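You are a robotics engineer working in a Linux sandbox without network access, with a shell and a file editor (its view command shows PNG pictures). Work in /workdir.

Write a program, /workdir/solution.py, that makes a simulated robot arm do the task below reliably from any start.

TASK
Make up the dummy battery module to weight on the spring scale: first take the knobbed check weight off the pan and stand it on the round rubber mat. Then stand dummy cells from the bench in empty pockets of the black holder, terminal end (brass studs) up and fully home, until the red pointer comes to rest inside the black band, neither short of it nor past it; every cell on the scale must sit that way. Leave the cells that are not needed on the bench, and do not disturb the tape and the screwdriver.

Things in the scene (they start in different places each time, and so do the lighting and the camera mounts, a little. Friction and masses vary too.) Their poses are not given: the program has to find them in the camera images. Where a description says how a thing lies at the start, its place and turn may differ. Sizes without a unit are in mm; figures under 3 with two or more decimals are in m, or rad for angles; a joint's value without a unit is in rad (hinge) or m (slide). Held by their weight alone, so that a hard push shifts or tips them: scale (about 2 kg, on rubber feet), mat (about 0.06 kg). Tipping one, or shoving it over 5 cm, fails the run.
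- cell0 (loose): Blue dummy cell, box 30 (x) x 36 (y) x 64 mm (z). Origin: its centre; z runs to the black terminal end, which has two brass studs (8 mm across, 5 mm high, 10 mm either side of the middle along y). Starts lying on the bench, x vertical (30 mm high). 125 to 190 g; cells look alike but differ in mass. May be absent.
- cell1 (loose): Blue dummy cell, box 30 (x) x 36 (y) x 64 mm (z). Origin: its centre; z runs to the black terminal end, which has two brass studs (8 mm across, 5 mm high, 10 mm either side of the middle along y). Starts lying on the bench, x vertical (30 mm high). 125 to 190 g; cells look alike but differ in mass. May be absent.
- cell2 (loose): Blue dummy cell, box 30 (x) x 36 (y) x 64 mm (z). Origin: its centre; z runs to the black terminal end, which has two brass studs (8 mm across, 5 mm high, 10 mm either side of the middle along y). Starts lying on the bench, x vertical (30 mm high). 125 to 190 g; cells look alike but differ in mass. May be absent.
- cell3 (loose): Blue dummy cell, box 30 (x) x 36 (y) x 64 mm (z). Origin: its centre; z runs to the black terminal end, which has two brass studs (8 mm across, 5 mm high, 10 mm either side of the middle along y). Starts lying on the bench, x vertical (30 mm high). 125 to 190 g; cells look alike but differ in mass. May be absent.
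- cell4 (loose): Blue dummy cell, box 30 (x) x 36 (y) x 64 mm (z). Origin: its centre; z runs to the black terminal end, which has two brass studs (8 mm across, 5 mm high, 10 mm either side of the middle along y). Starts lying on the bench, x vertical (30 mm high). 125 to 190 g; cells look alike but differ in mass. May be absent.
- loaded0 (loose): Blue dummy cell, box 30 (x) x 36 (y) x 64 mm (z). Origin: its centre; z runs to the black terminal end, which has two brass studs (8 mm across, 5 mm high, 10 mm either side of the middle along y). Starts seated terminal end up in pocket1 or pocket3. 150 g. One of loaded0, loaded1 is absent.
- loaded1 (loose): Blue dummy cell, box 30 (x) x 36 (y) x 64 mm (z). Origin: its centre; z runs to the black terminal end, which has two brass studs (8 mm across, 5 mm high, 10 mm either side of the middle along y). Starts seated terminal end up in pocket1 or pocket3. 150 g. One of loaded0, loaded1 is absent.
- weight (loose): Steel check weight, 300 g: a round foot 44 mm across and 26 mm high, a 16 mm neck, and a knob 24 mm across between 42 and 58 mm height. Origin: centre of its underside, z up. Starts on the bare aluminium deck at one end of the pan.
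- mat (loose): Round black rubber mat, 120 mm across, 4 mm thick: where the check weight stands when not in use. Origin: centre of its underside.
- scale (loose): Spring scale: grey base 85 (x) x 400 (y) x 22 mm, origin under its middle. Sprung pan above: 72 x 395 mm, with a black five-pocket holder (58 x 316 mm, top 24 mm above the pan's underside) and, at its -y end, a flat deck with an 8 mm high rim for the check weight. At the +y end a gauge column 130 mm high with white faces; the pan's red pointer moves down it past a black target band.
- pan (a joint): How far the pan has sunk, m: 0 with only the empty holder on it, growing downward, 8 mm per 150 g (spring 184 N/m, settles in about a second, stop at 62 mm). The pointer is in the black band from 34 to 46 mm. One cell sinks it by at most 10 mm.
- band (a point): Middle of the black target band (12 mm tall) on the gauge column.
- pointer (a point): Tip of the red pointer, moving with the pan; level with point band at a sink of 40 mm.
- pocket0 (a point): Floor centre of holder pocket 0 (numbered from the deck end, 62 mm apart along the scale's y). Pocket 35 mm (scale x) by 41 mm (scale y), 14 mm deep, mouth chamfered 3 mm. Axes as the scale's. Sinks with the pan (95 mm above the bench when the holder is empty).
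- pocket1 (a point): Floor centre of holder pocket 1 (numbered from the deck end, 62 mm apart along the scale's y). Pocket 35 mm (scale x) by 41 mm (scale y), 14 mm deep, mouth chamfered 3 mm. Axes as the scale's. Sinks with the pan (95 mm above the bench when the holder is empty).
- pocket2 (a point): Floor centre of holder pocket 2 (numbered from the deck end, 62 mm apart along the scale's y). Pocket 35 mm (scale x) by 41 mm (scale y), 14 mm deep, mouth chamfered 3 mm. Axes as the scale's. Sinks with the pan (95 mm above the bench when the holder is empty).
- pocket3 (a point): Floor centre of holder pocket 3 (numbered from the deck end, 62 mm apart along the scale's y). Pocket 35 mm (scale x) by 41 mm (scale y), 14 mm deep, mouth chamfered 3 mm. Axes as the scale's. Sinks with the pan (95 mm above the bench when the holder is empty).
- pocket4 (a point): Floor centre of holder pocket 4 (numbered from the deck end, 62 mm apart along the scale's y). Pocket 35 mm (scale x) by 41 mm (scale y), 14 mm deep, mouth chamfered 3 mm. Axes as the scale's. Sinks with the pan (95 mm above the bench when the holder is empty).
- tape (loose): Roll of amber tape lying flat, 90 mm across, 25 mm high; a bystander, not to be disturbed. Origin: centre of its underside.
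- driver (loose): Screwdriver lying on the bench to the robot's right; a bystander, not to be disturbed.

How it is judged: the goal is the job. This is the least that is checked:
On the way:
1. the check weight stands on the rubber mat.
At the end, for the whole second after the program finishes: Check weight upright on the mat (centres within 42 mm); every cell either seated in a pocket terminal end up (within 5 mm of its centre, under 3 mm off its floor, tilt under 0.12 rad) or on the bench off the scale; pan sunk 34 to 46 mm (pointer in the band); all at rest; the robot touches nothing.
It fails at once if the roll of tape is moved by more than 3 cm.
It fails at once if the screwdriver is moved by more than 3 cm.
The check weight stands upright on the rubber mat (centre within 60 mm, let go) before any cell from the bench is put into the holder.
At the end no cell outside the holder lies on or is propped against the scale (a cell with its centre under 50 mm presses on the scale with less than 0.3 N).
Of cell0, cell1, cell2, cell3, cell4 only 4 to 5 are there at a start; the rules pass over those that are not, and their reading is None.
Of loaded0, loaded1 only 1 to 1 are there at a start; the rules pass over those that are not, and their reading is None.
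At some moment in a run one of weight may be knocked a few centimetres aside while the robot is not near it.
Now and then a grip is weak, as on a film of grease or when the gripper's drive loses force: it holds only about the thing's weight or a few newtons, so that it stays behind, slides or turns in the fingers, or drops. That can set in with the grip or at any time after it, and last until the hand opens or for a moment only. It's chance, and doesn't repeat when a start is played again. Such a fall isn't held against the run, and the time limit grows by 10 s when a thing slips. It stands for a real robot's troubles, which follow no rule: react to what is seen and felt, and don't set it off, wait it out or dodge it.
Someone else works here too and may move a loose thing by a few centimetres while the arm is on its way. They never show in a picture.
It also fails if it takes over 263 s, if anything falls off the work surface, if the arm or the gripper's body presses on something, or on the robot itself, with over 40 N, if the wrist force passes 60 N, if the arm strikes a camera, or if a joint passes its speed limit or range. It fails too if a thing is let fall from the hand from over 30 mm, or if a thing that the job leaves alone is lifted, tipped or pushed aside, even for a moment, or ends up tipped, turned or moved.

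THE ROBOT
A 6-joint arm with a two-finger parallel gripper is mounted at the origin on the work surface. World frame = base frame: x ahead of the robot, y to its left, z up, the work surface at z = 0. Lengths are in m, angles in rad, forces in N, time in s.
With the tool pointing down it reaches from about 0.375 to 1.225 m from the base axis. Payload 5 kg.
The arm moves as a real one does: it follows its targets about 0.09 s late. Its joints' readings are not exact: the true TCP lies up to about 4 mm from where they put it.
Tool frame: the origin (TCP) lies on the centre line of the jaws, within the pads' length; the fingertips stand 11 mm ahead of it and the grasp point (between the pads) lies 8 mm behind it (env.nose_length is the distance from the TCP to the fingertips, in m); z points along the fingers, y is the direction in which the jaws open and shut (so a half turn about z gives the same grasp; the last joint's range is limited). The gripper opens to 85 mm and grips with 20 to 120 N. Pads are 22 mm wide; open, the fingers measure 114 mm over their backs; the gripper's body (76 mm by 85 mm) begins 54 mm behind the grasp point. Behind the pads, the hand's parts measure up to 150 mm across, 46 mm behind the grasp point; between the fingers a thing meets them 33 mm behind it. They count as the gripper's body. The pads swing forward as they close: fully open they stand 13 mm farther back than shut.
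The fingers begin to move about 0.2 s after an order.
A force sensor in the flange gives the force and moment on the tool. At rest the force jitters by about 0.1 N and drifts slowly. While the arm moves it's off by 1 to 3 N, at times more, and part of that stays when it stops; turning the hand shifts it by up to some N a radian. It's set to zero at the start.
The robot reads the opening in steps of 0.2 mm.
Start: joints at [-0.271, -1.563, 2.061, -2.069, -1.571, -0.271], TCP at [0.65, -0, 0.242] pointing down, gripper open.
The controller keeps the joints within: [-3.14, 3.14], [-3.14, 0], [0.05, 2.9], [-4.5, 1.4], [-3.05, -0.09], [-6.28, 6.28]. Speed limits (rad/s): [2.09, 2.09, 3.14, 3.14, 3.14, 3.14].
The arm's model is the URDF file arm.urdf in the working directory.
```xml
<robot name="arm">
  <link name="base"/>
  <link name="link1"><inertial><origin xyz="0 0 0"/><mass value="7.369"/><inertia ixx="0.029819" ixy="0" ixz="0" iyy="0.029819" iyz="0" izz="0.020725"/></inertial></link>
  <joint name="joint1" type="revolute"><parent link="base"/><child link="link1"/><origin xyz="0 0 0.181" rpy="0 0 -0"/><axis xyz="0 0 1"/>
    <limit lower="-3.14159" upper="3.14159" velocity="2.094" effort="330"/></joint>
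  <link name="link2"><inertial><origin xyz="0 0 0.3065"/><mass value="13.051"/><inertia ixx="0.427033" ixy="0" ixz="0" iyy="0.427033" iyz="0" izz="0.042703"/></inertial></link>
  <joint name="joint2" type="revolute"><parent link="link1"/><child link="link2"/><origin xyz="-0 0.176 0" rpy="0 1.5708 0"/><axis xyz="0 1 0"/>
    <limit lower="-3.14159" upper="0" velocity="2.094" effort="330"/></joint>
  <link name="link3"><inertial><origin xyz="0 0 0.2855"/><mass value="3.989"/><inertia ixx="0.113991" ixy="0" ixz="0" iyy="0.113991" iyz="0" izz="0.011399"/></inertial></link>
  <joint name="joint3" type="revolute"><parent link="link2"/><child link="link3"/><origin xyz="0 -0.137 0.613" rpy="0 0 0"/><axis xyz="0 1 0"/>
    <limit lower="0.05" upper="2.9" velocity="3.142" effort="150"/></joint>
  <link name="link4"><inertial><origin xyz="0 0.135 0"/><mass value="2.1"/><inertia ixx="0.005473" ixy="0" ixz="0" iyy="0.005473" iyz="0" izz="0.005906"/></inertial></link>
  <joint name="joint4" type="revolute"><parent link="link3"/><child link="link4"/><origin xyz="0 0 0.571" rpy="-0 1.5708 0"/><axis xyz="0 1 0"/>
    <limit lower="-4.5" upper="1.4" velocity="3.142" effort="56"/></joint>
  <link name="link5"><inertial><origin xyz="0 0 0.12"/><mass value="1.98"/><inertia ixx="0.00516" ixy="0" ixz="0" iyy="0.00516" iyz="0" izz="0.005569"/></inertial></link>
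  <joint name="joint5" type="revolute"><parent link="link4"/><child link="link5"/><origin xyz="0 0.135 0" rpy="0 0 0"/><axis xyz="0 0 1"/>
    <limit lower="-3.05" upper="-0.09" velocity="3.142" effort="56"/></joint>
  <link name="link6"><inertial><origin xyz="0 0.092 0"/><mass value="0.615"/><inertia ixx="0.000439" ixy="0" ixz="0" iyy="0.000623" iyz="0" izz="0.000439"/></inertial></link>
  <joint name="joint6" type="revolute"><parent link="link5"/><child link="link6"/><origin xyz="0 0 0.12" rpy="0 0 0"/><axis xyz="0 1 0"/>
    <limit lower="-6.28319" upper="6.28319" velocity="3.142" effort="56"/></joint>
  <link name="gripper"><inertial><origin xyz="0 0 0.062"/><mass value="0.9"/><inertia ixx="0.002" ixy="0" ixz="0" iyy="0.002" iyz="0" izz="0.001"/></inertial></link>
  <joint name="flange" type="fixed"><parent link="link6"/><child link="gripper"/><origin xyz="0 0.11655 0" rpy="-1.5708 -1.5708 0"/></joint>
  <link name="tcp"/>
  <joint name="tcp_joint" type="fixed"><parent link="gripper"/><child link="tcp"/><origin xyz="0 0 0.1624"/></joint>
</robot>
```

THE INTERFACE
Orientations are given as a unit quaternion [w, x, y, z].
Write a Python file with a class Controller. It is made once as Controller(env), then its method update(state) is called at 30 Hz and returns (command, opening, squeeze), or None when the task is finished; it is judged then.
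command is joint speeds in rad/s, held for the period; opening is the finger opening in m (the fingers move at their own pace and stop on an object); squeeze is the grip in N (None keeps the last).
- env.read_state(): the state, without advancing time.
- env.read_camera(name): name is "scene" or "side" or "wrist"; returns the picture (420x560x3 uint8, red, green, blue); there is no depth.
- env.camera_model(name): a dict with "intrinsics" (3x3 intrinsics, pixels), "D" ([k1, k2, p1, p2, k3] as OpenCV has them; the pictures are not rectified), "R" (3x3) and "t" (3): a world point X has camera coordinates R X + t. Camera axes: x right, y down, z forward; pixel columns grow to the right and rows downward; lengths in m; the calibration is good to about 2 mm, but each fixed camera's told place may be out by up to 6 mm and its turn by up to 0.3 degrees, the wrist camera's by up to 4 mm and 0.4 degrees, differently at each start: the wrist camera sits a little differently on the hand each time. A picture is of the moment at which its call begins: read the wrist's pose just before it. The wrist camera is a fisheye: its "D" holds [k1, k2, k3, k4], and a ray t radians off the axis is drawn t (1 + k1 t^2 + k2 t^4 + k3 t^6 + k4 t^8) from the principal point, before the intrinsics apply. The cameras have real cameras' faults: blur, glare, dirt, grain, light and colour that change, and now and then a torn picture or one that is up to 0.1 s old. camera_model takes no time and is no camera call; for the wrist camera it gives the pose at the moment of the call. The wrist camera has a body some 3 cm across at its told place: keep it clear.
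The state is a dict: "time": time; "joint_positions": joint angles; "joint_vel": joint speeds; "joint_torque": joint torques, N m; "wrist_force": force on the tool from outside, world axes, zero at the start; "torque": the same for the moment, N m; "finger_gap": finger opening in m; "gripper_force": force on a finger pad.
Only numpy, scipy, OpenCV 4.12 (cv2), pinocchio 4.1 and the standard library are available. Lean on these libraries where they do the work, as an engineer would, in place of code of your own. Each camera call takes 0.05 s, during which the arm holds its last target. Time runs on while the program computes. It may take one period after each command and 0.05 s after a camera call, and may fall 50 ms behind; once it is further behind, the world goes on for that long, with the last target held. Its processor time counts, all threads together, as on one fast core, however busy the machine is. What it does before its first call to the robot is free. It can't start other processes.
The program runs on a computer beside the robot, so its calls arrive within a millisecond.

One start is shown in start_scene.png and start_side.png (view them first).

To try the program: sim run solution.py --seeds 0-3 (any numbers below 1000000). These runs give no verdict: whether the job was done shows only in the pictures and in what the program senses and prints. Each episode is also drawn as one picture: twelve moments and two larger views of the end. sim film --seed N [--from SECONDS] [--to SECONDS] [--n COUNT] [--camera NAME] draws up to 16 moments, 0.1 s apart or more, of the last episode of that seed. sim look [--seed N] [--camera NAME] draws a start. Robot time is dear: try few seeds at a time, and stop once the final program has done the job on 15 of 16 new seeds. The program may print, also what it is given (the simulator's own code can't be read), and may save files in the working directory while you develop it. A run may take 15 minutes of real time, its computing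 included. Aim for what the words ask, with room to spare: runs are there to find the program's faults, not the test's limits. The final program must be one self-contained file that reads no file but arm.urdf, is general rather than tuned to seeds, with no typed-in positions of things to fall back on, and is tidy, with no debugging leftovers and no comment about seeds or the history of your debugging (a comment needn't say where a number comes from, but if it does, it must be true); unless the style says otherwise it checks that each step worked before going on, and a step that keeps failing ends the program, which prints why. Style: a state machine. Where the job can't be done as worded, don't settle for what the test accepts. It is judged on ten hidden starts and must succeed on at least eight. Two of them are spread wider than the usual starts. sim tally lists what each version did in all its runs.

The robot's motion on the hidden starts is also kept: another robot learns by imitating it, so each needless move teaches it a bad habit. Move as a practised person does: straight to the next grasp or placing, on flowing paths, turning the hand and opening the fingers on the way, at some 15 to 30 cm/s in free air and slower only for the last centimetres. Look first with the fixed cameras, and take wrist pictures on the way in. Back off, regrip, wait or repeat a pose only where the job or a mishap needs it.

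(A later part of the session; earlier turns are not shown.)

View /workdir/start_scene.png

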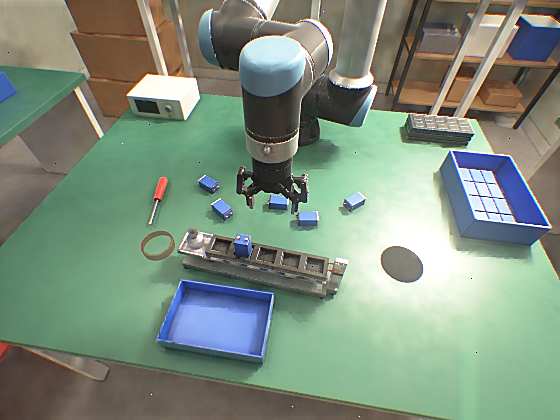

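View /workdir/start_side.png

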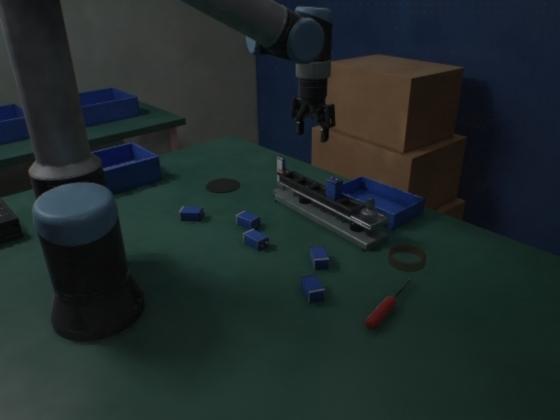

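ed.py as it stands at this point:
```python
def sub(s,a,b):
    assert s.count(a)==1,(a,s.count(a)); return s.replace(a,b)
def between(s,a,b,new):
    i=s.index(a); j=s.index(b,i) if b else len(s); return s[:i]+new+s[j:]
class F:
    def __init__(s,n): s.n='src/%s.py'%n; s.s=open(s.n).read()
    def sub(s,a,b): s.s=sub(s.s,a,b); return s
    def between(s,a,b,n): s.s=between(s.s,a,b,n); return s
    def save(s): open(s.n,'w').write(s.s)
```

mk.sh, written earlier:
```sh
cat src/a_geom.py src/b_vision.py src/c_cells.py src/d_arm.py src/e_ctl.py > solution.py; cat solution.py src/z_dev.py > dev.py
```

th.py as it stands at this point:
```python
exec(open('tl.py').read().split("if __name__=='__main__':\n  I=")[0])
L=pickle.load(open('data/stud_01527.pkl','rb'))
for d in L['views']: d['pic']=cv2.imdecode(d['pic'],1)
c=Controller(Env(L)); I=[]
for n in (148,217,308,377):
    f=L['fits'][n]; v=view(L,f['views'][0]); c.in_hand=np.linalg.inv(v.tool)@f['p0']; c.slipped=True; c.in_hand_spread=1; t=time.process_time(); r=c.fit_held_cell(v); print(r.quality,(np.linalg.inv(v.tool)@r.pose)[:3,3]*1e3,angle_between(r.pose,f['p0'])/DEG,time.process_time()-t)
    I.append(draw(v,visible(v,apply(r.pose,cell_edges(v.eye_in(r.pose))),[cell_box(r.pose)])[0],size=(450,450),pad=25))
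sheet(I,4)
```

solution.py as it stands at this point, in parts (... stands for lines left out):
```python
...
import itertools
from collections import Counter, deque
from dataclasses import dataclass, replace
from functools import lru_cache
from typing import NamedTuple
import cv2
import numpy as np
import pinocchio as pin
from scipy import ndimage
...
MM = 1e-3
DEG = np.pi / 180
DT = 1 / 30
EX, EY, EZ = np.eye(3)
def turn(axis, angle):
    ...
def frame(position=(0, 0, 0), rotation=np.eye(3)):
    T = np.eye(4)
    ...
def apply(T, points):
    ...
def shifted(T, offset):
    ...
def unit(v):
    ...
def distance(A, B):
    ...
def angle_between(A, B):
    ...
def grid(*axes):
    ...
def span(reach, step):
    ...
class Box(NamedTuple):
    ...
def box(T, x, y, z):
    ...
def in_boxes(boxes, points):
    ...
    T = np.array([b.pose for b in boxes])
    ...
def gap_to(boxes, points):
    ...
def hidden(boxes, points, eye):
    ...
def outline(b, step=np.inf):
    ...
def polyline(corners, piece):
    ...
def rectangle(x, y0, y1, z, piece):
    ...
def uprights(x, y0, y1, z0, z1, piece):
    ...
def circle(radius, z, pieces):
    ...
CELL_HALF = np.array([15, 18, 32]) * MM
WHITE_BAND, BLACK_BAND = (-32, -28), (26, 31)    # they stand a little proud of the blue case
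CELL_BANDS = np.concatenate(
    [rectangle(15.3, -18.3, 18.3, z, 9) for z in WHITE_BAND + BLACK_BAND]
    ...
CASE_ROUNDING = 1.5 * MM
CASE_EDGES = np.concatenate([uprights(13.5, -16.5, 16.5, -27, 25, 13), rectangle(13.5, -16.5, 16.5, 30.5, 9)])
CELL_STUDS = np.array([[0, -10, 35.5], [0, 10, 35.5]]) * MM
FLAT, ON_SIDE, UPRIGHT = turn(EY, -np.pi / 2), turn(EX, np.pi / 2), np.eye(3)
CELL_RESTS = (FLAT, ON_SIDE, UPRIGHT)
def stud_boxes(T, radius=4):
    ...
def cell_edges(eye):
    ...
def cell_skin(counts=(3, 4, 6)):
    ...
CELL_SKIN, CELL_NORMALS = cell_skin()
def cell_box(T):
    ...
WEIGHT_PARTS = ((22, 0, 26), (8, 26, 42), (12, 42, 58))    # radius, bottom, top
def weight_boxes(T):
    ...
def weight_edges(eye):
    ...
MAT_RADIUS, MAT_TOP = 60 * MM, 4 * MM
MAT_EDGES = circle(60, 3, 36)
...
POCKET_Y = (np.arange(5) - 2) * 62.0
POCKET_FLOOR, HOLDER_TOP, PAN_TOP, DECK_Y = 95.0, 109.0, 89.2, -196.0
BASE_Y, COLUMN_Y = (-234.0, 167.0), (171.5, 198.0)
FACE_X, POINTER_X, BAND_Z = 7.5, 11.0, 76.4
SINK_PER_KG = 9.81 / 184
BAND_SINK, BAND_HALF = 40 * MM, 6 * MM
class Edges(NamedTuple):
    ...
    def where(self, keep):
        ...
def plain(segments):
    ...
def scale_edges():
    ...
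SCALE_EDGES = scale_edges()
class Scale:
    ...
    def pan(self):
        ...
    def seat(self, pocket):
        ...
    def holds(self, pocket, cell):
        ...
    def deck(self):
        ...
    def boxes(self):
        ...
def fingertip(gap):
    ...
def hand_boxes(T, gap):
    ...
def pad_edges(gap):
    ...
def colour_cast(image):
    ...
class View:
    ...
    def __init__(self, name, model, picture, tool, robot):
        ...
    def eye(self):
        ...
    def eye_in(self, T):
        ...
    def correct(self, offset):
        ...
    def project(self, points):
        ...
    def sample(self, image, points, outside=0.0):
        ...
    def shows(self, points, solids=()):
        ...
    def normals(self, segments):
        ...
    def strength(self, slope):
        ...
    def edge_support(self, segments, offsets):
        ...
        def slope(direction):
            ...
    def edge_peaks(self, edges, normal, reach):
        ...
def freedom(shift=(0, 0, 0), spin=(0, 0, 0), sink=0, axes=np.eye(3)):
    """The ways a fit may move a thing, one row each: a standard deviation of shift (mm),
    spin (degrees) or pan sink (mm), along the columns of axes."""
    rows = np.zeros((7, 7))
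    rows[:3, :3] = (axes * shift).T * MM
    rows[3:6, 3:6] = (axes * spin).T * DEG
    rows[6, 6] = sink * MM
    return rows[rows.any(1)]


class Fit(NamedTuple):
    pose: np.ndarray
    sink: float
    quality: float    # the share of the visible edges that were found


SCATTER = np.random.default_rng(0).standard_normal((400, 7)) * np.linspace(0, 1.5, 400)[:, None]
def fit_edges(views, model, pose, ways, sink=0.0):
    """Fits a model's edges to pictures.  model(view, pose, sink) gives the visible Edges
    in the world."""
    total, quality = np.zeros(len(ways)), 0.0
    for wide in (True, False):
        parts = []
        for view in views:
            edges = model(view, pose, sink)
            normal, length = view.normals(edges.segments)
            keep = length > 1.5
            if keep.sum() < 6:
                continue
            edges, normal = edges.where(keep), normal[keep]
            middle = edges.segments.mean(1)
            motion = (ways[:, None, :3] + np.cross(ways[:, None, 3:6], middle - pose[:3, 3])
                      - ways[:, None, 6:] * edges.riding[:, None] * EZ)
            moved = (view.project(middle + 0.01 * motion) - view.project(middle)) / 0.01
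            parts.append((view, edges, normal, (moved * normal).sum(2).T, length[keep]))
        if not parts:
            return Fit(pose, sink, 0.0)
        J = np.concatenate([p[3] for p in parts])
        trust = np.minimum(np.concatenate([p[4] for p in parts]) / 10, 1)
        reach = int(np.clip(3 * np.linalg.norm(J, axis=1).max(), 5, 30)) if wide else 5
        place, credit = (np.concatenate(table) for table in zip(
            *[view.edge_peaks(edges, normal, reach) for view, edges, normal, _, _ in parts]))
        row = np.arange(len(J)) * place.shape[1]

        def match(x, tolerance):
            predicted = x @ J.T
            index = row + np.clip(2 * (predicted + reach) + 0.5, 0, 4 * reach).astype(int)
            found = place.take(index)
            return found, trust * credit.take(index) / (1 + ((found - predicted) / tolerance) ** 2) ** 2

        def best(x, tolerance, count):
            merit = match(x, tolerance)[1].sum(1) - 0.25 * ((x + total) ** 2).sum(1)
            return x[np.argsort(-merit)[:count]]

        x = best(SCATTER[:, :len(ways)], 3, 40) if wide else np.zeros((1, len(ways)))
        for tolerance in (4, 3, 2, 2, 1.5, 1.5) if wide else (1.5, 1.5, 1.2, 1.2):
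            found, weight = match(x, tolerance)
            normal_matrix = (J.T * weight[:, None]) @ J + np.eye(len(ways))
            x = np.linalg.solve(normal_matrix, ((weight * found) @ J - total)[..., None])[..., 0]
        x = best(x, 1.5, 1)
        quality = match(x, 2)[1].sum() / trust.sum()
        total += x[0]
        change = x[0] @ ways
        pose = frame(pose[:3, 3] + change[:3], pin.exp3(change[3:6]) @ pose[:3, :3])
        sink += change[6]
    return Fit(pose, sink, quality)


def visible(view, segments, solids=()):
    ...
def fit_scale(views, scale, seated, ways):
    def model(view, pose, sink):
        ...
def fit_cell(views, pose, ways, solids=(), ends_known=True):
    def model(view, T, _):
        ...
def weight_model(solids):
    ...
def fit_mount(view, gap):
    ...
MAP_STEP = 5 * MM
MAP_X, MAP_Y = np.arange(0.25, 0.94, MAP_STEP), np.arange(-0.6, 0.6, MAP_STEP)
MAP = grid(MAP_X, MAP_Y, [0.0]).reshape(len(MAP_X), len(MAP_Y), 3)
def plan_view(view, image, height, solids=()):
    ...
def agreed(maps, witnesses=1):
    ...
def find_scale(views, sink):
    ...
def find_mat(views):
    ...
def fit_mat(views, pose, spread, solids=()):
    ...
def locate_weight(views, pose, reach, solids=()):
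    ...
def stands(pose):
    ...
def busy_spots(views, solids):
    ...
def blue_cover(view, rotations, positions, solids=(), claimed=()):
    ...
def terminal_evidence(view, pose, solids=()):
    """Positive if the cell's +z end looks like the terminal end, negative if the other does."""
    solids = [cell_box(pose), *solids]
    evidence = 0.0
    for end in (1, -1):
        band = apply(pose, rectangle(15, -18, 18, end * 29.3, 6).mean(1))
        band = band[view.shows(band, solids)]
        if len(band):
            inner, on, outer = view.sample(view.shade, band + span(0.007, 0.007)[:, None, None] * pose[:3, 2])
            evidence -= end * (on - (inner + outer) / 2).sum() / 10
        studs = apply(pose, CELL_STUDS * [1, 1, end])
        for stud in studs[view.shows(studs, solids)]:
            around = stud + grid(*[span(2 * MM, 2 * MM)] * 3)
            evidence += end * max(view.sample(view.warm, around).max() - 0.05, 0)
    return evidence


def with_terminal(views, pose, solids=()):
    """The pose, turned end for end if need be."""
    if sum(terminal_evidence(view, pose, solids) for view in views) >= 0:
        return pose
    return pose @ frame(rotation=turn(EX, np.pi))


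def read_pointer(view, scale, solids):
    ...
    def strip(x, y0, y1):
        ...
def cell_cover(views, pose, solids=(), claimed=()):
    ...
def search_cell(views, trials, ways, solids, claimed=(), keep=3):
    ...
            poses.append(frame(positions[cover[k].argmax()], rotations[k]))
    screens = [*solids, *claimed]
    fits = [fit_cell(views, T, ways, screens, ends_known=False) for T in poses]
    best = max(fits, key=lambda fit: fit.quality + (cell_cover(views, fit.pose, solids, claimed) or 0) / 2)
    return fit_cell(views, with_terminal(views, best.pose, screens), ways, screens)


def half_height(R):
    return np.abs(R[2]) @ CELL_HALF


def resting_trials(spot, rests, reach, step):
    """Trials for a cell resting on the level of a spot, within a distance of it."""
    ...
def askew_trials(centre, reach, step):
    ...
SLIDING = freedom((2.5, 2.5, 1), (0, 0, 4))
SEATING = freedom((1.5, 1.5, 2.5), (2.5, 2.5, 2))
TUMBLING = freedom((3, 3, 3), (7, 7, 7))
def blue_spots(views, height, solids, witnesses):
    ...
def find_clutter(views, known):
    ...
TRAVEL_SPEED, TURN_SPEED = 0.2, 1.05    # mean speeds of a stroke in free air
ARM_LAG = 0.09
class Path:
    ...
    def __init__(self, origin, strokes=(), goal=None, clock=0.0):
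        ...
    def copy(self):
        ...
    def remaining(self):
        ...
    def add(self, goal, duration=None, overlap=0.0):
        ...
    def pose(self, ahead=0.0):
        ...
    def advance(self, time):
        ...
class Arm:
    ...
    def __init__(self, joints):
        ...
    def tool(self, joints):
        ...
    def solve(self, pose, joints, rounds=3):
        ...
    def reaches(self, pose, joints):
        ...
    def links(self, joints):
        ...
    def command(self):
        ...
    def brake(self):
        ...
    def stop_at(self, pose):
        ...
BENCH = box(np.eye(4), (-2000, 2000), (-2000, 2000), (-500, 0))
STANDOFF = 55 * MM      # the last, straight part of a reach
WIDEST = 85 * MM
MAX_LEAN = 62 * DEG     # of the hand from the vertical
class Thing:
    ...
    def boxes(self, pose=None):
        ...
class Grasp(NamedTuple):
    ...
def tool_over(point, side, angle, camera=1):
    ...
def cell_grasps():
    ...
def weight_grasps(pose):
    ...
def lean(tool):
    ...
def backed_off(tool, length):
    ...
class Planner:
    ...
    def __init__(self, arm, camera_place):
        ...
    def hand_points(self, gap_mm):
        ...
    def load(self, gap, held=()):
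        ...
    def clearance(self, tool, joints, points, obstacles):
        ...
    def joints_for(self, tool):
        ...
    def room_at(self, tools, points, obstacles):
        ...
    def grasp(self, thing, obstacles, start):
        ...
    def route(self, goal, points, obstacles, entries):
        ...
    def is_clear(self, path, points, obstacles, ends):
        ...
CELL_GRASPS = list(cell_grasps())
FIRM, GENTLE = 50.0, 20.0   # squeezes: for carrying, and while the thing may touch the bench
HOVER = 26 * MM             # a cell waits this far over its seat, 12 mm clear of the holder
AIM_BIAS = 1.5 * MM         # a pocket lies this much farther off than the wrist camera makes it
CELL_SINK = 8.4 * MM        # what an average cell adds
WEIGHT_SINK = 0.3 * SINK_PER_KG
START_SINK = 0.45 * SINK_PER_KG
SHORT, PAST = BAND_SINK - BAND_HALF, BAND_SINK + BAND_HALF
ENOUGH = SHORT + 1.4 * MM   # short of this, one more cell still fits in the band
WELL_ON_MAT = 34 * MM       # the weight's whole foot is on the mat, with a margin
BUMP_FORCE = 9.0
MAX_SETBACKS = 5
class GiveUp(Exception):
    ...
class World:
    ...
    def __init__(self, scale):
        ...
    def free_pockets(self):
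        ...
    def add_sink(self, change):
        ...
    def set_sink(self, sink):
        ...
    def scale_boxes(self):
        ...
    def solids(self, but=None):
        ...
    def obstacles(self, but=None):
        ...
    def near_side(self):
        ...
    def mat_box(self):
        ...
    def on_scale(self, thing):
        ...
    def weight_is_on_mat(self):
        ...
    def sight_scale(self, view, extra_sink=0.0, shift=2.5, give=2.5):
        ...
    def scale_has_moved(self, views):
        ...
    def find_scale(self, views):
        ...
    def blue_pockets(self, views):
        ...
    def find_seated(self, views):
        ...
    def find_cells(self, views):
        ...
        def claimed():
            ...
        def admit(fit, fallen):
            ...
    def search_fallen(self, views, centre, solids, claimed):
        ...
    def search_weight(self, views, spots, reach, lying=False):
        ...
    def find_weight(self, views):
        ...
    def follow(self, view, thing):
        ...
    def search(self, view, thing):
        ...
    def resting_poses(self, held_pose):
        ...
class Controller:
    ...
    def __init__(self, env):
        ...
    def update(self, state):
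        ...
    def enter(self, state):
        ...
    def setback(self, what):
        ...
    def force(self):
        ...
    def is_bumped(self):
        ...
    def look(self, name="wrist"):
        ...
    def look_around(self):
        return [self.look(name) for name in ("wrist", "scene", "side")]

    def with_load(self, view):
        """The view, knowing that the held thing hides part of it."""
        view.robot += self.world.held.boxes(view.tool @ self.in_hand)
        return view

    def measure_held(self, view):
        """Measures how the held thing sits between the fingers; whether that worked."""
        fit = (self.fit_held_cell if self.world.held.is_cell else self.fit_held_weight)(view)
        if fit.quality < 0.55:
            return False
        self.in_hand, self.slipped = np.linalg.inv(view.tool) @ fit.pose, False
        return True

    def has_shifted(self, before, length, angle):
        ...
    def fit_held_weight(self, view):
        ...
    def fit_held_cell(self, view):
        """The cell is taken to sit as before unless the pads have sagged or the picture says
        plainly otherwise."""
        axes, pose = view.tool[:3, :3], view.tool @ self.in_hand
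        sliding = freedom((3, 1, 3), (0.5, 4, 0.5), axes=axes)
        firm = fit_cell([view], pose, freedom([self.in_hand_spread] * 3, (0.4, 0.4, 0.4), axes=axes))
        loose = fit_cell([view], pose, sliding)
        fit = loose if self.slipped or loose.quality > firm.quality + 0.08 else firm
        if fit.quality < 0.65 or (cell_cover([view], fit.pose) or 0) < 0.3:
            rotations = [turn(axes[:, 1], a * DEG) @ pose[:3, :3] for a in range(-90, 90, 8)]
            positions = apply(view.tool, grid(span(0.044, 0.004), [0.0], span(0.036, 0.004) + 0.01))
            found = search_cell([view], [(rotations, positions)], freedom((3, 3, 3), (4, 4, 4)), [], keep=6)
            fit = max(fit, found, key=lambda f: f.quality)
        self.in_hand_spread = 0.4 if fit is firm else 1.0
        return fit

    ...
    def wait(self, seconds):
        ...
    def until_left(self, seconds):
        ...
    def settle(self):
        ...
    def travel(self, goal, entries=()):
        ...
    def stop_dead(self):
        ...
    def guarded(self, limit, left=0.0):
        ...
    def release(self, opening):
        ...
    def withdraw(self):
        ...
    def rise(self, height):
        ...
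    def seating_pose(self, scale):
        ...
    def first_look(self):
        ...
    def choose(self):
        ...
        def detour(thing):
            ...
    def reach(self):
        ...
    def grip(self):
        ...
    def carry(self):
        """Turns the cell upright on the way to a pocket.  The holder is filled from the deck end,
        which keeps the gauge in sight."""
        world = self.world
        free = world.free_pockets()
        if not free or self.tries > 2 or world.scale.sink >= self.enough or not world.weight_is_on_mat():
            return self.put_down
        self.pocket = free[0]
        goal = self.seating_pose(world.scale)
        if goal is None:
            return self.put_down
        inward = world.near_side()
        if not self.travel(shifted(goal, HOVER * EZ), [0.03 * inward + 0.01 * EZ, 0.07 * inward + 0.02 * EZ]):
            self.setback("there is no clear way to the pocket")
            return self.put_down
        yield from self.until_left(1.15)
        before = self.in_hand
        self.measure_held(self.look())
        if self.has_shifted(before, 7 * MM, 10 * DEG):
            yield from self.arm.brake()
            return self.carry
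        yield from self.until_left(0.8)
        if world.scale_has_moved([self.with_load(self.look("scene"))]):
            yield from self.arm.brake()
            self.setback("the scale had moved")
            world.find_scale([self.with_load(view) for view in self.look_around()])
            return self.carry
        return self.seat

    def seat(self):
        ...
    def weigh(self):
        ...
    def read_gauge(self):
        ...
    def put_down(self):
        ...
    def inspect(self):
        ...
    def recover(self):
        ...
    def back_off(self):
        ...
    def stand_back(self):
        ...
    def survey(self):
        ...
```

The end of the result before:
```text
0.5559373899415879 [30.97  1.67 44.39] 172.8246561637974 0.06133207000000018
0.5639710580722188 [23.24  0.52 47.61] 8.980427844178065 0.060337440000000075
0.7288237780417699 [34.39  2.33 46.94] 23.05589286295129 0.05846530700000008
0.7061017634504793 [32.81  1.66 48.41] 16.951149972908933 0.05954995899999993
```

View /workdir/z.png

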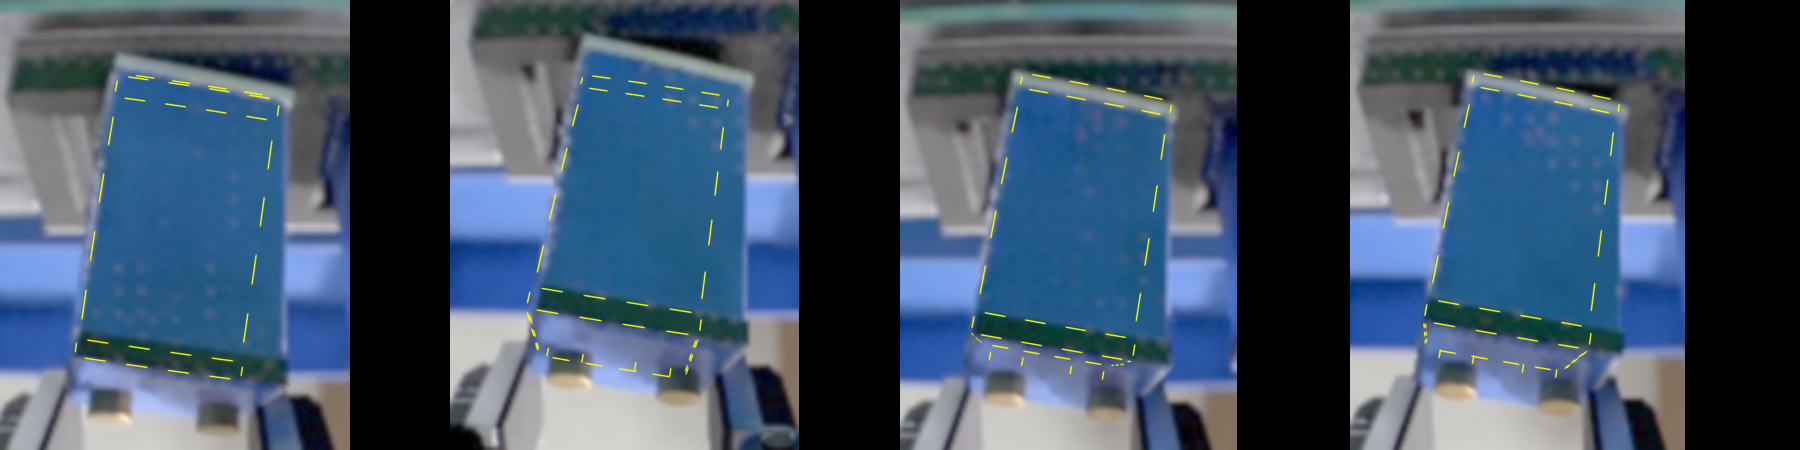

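```bash
cd /workdir && cat > p11.py <<'E'
from ed import *
e=F('e_ctl')
e.between("            rotations = [turn(axes[:, 1], a * DEG)","        self.in_hand_spread = 0.4","""            fit = max(fit, search_held(view, pose, sliding), key=lambda f: f.quality)
""").sub("""        fit = (self.fit_held_cell if self.world.held.is_cell else self.fit_held_weight)(view)
        if fit.quality < 0.55:""","""        fit = (self.fit_held_cell if self.world.held.is_cell else self.fit_held_weight)(view)
        if fit.quality < 0.58:""").save()
c=F('c_cells')
c.sub("def half_height(R):",'''def search_held(view, pose, ways):
    """The best pose of a cell that has slid and turned between the pads."""
    pads = apply(view.tool, grid([-9, 0, 9], [0], [-20, -5, 8]) * MM)
    positions = apply(view.tool, grid(span(0.044, 0.004), [0.0], span(0.036, 0.004) + 0.01))
    size = (np.linalg.norm(pose[:3, 3] - view.eye) / np.linalg.norm(positions - view.eye, axis=1)) ** 2
    rotations = [turn(view.tool[:3, 1], a * DEG) @ pose[:3, :3] for a in range(-90, 91, 9)]
    fits = []
    for R, cover in zip(rotations, blue_cover(view, rotations, positions)):
        gripped = (np.abs((pads - positions[:, None]) @ R) < CELL_HALF).all(2).any(1)
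        for merit in (cover, cover * size):
            fits.append(fit_cell([view], frame(positions[np.where(gripped, merit, -9).argmax()], R), ways))
    best = max(fits, key=lambda fit: fit.quality + (cell_cover([view], fit.pose) or 0) / 4)
    return fit_cell([view], best.pose, ways)


def half_height(R):''').save()
E
python3 p11.py; sh mk.sh; python3 th.py; cat > th2.py <<'E'
exec(open('tl.py').read().split("if __name__=='__main__':\n  I=")[0])
rng=np.random.default_rng(0)
for k in keys[2:]:
    if k=='24339': L=load(k)
    else: L=L_(k)
    c=Controller(Env(L)); F=[f for f in L['fits'] if f['who'][:2] in(['fit_cell','measure_held'],['fit_cell','fit_held_cell']) and f['q']>.7][::2]
    out=[]
    for f in F[:12]:
        v=view(L,f['views'][0]); T=f['pose']; G=frame(T[:3,3]+v.tool[:3,:3]@[rng.uniform(-.02,.02),0,rng.uniform(-.02,0)],turn(v.tool[:3,1],rng.uniform(-.8,.8))@T[:3,:3])
        c.in_hand=np.linalg.inv(v.tool)@G; c.slipped=True; c.in_hand_spread=1; r=c.fit_held_cell(v); out.append('%.2f:%.0f/%.0f'%(r.quality,distance(r.pose,T)*1e3,angle_between(r.pose,T)/DEG))
    print(k,*out)
E
python3 th2.py
```

```text
0.48754013639139987 [26.53  1.75  2.38] 63.19232842643061 0.21082507500000003
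0.5117113850271283 [ 32.6    0.6  -10.51] 63.64518281391762 0.20056772999999994
0.5592865664859769 [40.78 -1.21 11.31] 55.266165444183045 0.20100694200000002
0.5697835032138358 [20.37  2.74 21.17] 62.94976156879102 0.19791523900000008
23083 0.90:0/1 0.84:0/0 0.83:1/0 0.86:0/3 0.84:0/0 0.84:0/0 0.90:0/1 0.82:0/1 0.78:7/9 0.80:0/0 0.78:9/9 0.80:3/2
01527 0.70:4/31 0.87:10/31 0.86:11/28 0.86:0/0 0.90:10/32 0.86:10/31 0.88:0/0 0.85:2/5 0.79:6/7 0.78:5/13
26462 0.70:3/7 0.77:10/24 0.84:0/1 0.92:0/0 0.68:18/27 0.76:10/25 0.77:5/18 0.72:23/26 0.88:6/18 0.85:0/1 0.75:32/103 0.81:4/5
25262 0.81:8/8 0.66:8/39 0.85:12/32 0.86:11/32 0.90:0/0 0.84:12/33 0.87:12/33 0.68:18/16 0.86:7/22 0.84:36/94 0.89:0/1 0.86:11/32
48104 0.74:25/100 0.87:0/0 0.71:5/38 0.82:1/3 0.86:0/1 0.68:10/19 0.87:6/6 0.76:31/67 0.75:30/112 0.88:0/0 0.80:1/1 0.80:0/1
24339 0.90:0/0 0.80:9/11 0.85:9/11 0.89:0/1 0.86:2/3 0.86:2/3 0.91:0/1 0.86:2/3 0.87:2/3 0.87:0/1 0.87:1/0 0.87:0/0
17278 0.88:0/1 0.73:9/13 0.87:0/0 0.85:0/1 0.85:1/0 0.85:1/0 0.80:12/25 0.71:8/23 0.76:9/13 0.85:6/13 0.90:6/18 0.81:4/8
```

```bash
cd /workdir && cat > th3.py <<'E'
exec(open('tl.py').read().split("if __name__=='__main__':\n  I=")[0])
rng=np.random.default_rng(0); I=[]
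for k in ('01527','25262','48104'):
    L=L_(k); c=Controller(Env(L)); F=[f for f in L['fits'] if f['who'][:2]==['fit_cell','measure_held'] and f['q']>.7][::2]
    n=0
    for f in F[:12]:
        v=view(L,f['views'][0]); T=f['pose']; G=frame(T[:3,3]+v.tool[:3,:3]@[rng.uniform(-.02,.02),0,rng.uniform(-.02,0)],turn(v.tool[:3,1],rng.uniform(-.8,.8))@T[:3,:3])
        c.in_hand=np.linalg.inv(v.tool)@G; c.slipped=True; c.in_hand_spread=1; r=c.fit_held_cell(v)
        if distance(r.pose,T)>.005 and n<2:
          n+=1; t=fit_cell([v],T,freedom((1,1,1))); s=search_held(v,G,freedom((3,1,3),(.5,4,.5),axes=v.tool[:3,:3])); print(k,r.quality,t.quality,s.quality,distance(s.pose,T),(np.linalg.inv(v.tool)@T)[:3,3]*1e3,(np.linalg.inv(v.tool)@r.pose)[:3,3]*1e3)
          for P in (T,r.pose):
            g=apply(P,cell_edges(v.eye_in(P))); I.append(draw(v,g[v.shows(g.mean(1),[cell_box(P),*stud_boxes(P,3.2)])],size=(420,420),pad=25))
sheet(I,4)
E
python3 th3.py
```

View /workdir/z.png

```text
01527 0.8685943364891964 0.7356104743955694 0.8685943364893864 0.009786908596284168 [ 3.8  -0.1  14.06] [ 5.17  0.97 23.7 ]
01527 0.8737965251422146 0.7005572426797266 0.8737965251422309 0.010759751866924856 [ 3.72  0.15 13.97] [ 4.92 -0.17 24.66]
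25262 0.8751760287689166 0.8120409411224329 0.875176028769186 0.012743123000955344 [ 3.5   0.29 14.35] [ 3.24  0.62 27.09]
25262 0.8434075994574753 0.7951930830334889 0.8434075994575421 0.011117078981628857 [ 3.51  0.42 14.39] [ 4.73  0.5  25.44]
48104 0.6956205553737606 0.8343717118615314 0.6956205553737604 0.021617670195624848 [ 1.68 -0.33 14.9 ] [-2.84 -0.31 36.04]
48104 0.6854582080330861 0.7959174751040619 0.7327005157768983 0.02586407985725801 [ 1.63 -0.1  15.07] [ 5.61 -1.12  6.47]
```

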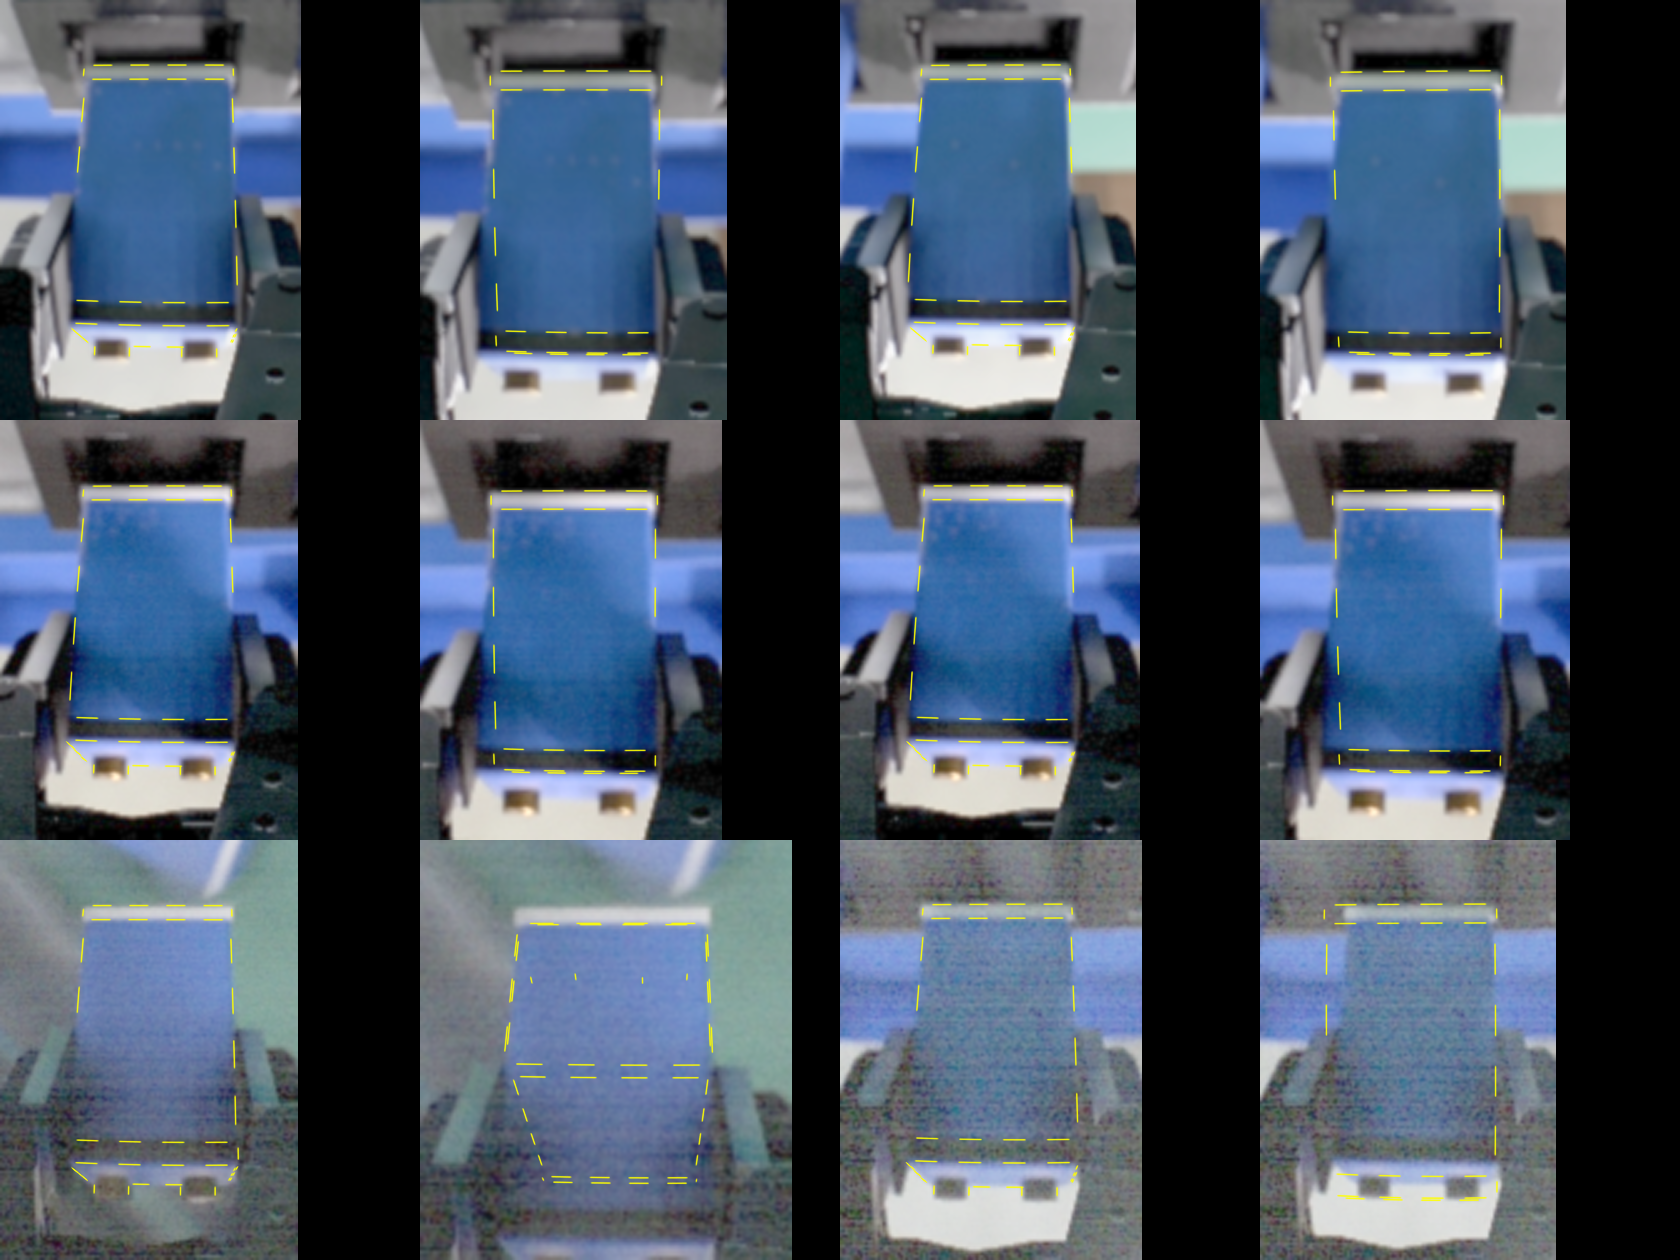

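```bash
cd /workdir && cat > p12.py <<'E'
from ed import *
b=F('b_vision')
b.sub("    quality: float    # the share of the visible edges that were found\n","    quality: float    # the share of the visible edges that were found\n    edges: float = 0.0    # how many are visible\n")
b.sub("    return Fit(pose, sink, quality)","    return Fit(pose, sink, quality, trust.sum())")
b.between("        studs = apply(pose, CELL_STUDS * [1, 1, end])","def with_terminal",'''        evidence += end * brass_at(view, apply(pose, CELL_STUDS * [1, 1, end]), solids).sum()
    return evidence


def brass_at(view, studs, solids):
    """How yellow the picture is at each of the studs that show."""
    around = grid(*[span(2 * MM, 2 * MM)] * 3)
    return np.array([max(view.sample(view.warm, stud + around).max() - 0.05, 0)
                     for stud in studs[view.shows(studs, solids)]])


''').save()
c=F('c_cells')
c.between("def search_held","def half_height",'''def held_merit(view, fit):
    """One face of a held cell looks much the same at several tilts; the right one also explains
    the end face and the studs."""
    brass = brass_at(view, apply(fit.pose, CELL_STUDS), [cell_box(fit.pose)])
    return fit.edges * (fit.quality - 0.4) + 2.5 * np.minimum(brass / 0.1, 1).sum()


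def search_held(view, pose, ways):
    """The best pose of a cell that has turned about the pads and slid between them."""
    axes, pivot = view.tool[:3, :3], apply(view.tool, -2 * MM * EZ)
    slides = grid(span(0.018, 0.009), [0.0], [0, 0.009, 0.018]) @ axes.T
    fits = []
    for angle in span(72, 12) * DEG:
        R = turn(axes[:, 1], angle)
        rotation, positions = R @ pose[:3, :3], pivot + R @ (pose[:3, 3] - pivot) + slides
        cover = blue_cover(view, [rotation], positions)[0]
        fits += [fit_cell([view], frame(positions[k], rotation), ways) for k in np.argsort(-cover)[:4]]
    fits.sort(key=lambda fit: -held_merit(view, fit))
    return max((fit_cell([view], fit.pose, ways) for fit in fits[:4]), key=lambda fit: held_merit(view, fit))


''').save()
e=F('e_ctl')
e.between("        fit = loose if self.slipped","        self.in_hand_spread = 0.4","""        gain = held_merit(view, loose) - held_merit(view, firm)
        fit = loose if self.slipped or gain > 3 else firm
        turned = fit is loose and angle_between(fit.pose, pose) > 5 * DEG
        if turned or fit.quality < 0.65 or (cell_cover([view], fit.pose) or 0) < 0.3:
            fit = max(fit, search_held(view, pose, sliding), key=lambda f: held_merit(view, f))
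""").sub("        self.in_hand, self.slipped = np.linalg.inv(view.tool) @ fit.pose, False\n","        self.in_hand = np.linalg.inv(view.tool) @ fit.pose\n        self.slipped, self.pad_force = False, 0.0\n")
e.sub("fit = loose if self.slipped or gain > 3 else firm","weak = self.slipped or self.state[\"gripper_force\"] < 0.7 * self.squeeze\n        fit = loose if weak or gain > 3 else firm").save()
E
python3 p12.py; sh mk.sh; python3 th.py
python3 - <<'E'
s=open('/workdir/th2.py').read()
i=s.index("G=frame("); j=s.index("\n",i)
s=s[:i]+"R=turn(v.tool[:3,1],rng.uniform(-1,1)**3*1.0); pv=apply(v.tool,-.002*EZ); a=rng.uniform(-.8,.8); sl=v.tool[:3,:3]@[np.sin(a),0,np.cos(a)]*rng.uniform(0,.018); G=frame(pv+R@(T[:3,3]-sl-pv),R@T[:3,:3])"+s[j:]
s=s.replace("c.slipped=True","c.slipped=bool(int(sys.argv[1])); c.squeeze=0").replace("if k=='24339': L=load(k)\n    else: L=L_(k)","L=load(k) if k in('24339','48104','23083') else L_(k)")
open('/workdir/th2.py','w').write(s)
E
python3 th2.py 1; python3 th2.py 0
```

```text
0.48508395391526127 [33.13  0.83 17.96] 25.919993619420303 0.18385974199999988
0.470919352680275 [24.59  0.69 34.08] 2.1979406167186264 0.17516000200000015
0.5114306491155661 [33.19 -0.07 28.24] 24.210555403945214 0.17480118200000017
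0.5474259431284593 [33.61  0.42 24.9 ] 26.056154439378027 0.17414122099999996
23083 0.74:0/0 0.92:0/1 0.83:1/1 0.67:8/36 0.87:0/0 0.88:0/0 0.84:0/0 0.84:1/0 0.91:0/1 0.81:2/2 0.81:0/1 0.81:1/5
01527 0.91:0/1 0.73:1/0 0.68:6/3 0.87:0/0 0.75:5/5 0.73:3/4 0.87:1/0 0.80:3/13 0.70:0/1 0.78:5/3
26462 0.90:0/0 0.83:1/1 0.84:0/0 0.93:0/0 0.68:10/39 0.84:1/1 0.79:4/5 0.82:4/8 0.76:11/38 0.85:0/1 0.82:1/1 0.67:8/17
25262 0.83:0/0 0.82:0/1 0.82:0/1 0.80:0/1 0.86:1/1 0.78:4/3 0.81:0/0 0.86:0/0 0.76:5/7 0.75:7/10 0.89:0/1 0.77:1/0
48104 0.84:0/0 0.84:0/0 0.84:0/0 0.78:0/0 0.81:0/1 0.79:1/0 0.85:0/0 0.82:2/6 0.79:3/3 0.89:0/2 0.90:0/0 0.75:1/0
24339 0.90:0/0 0.85:1/0 0.84:1/0 0.88:0/0 0.85:1/1 0.84:2/1 0.91:0/1 0.88:1/0 0.89:1/0 0.83:5/5 0.87:1/0 0.87:1/0
17278 0.88:0/1 0.87:1/0 0.87:0/0 0.86:0/1 0.85:1/0 0.84:1/0 0.77:0/0 0.87:0/0 0.88:0/0 0.91:0/1 0.83:5/12 0.82:1/1
23083 0.70:1/1 0.92:0/1 0.83:1/1 0.67:8/36 0.87:0/0 0.88:0/0 0.84:0/0 0.84:1/0 0.91:0/1 0.81:2/2 0.81:0/1 0.81:1/5
01527 0.91:0/1 0.78:9/12 0.68:6/3 0.87:0/0 0.75:5/5 0.73:3/4 0.87:1/0 0.80:3/13 0.70:1/0 0.78:5/3
26462 0.90:0/0 0.83:1/1 0.84:0/0 0.93:0/0 0.68:10/39 0.84:1/1 0.79:4/5 0.82:4/8 0.69:10/36 0.85:0/1 0.82:1/1 0.82:1/1
25262 0.83:0/0 0.82:0/1 0.82:0/1 0.80:0/1 0.86:1/1 0.78:4/3 0.81:0/0 0.79:2/0 0.76:5/7 0.75:7/10 0.89:0/1 0.77:1/0
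48104 0.84:0/0 0.81:0/0 0.84:0/0 0.78:0/0 0.81:0/1 0.79:1/0 0.85:0/0 0.82:2/6 0.79:3/3 0.89:0/2 0.90:0/0 0.75:1/0
24339 0.90:0/0 0.85:1/0 0.84:1/0 0.88:0/0 0.85:1/1 0.84:2/1 0.91:0/1 0.88:1/0 0.89:1/0 0.83:5/5 0.87:1/0 0.87:1/0
17278 0.88:0/1 0.87:1/0 0.87:0/0 0.86:0/1 0.85:1/0 0.81:1/1 0.77:0/0 0.87:0/0 0.88:0/0 0.91:0/1 0.83:5/12 0.82:1/1
```

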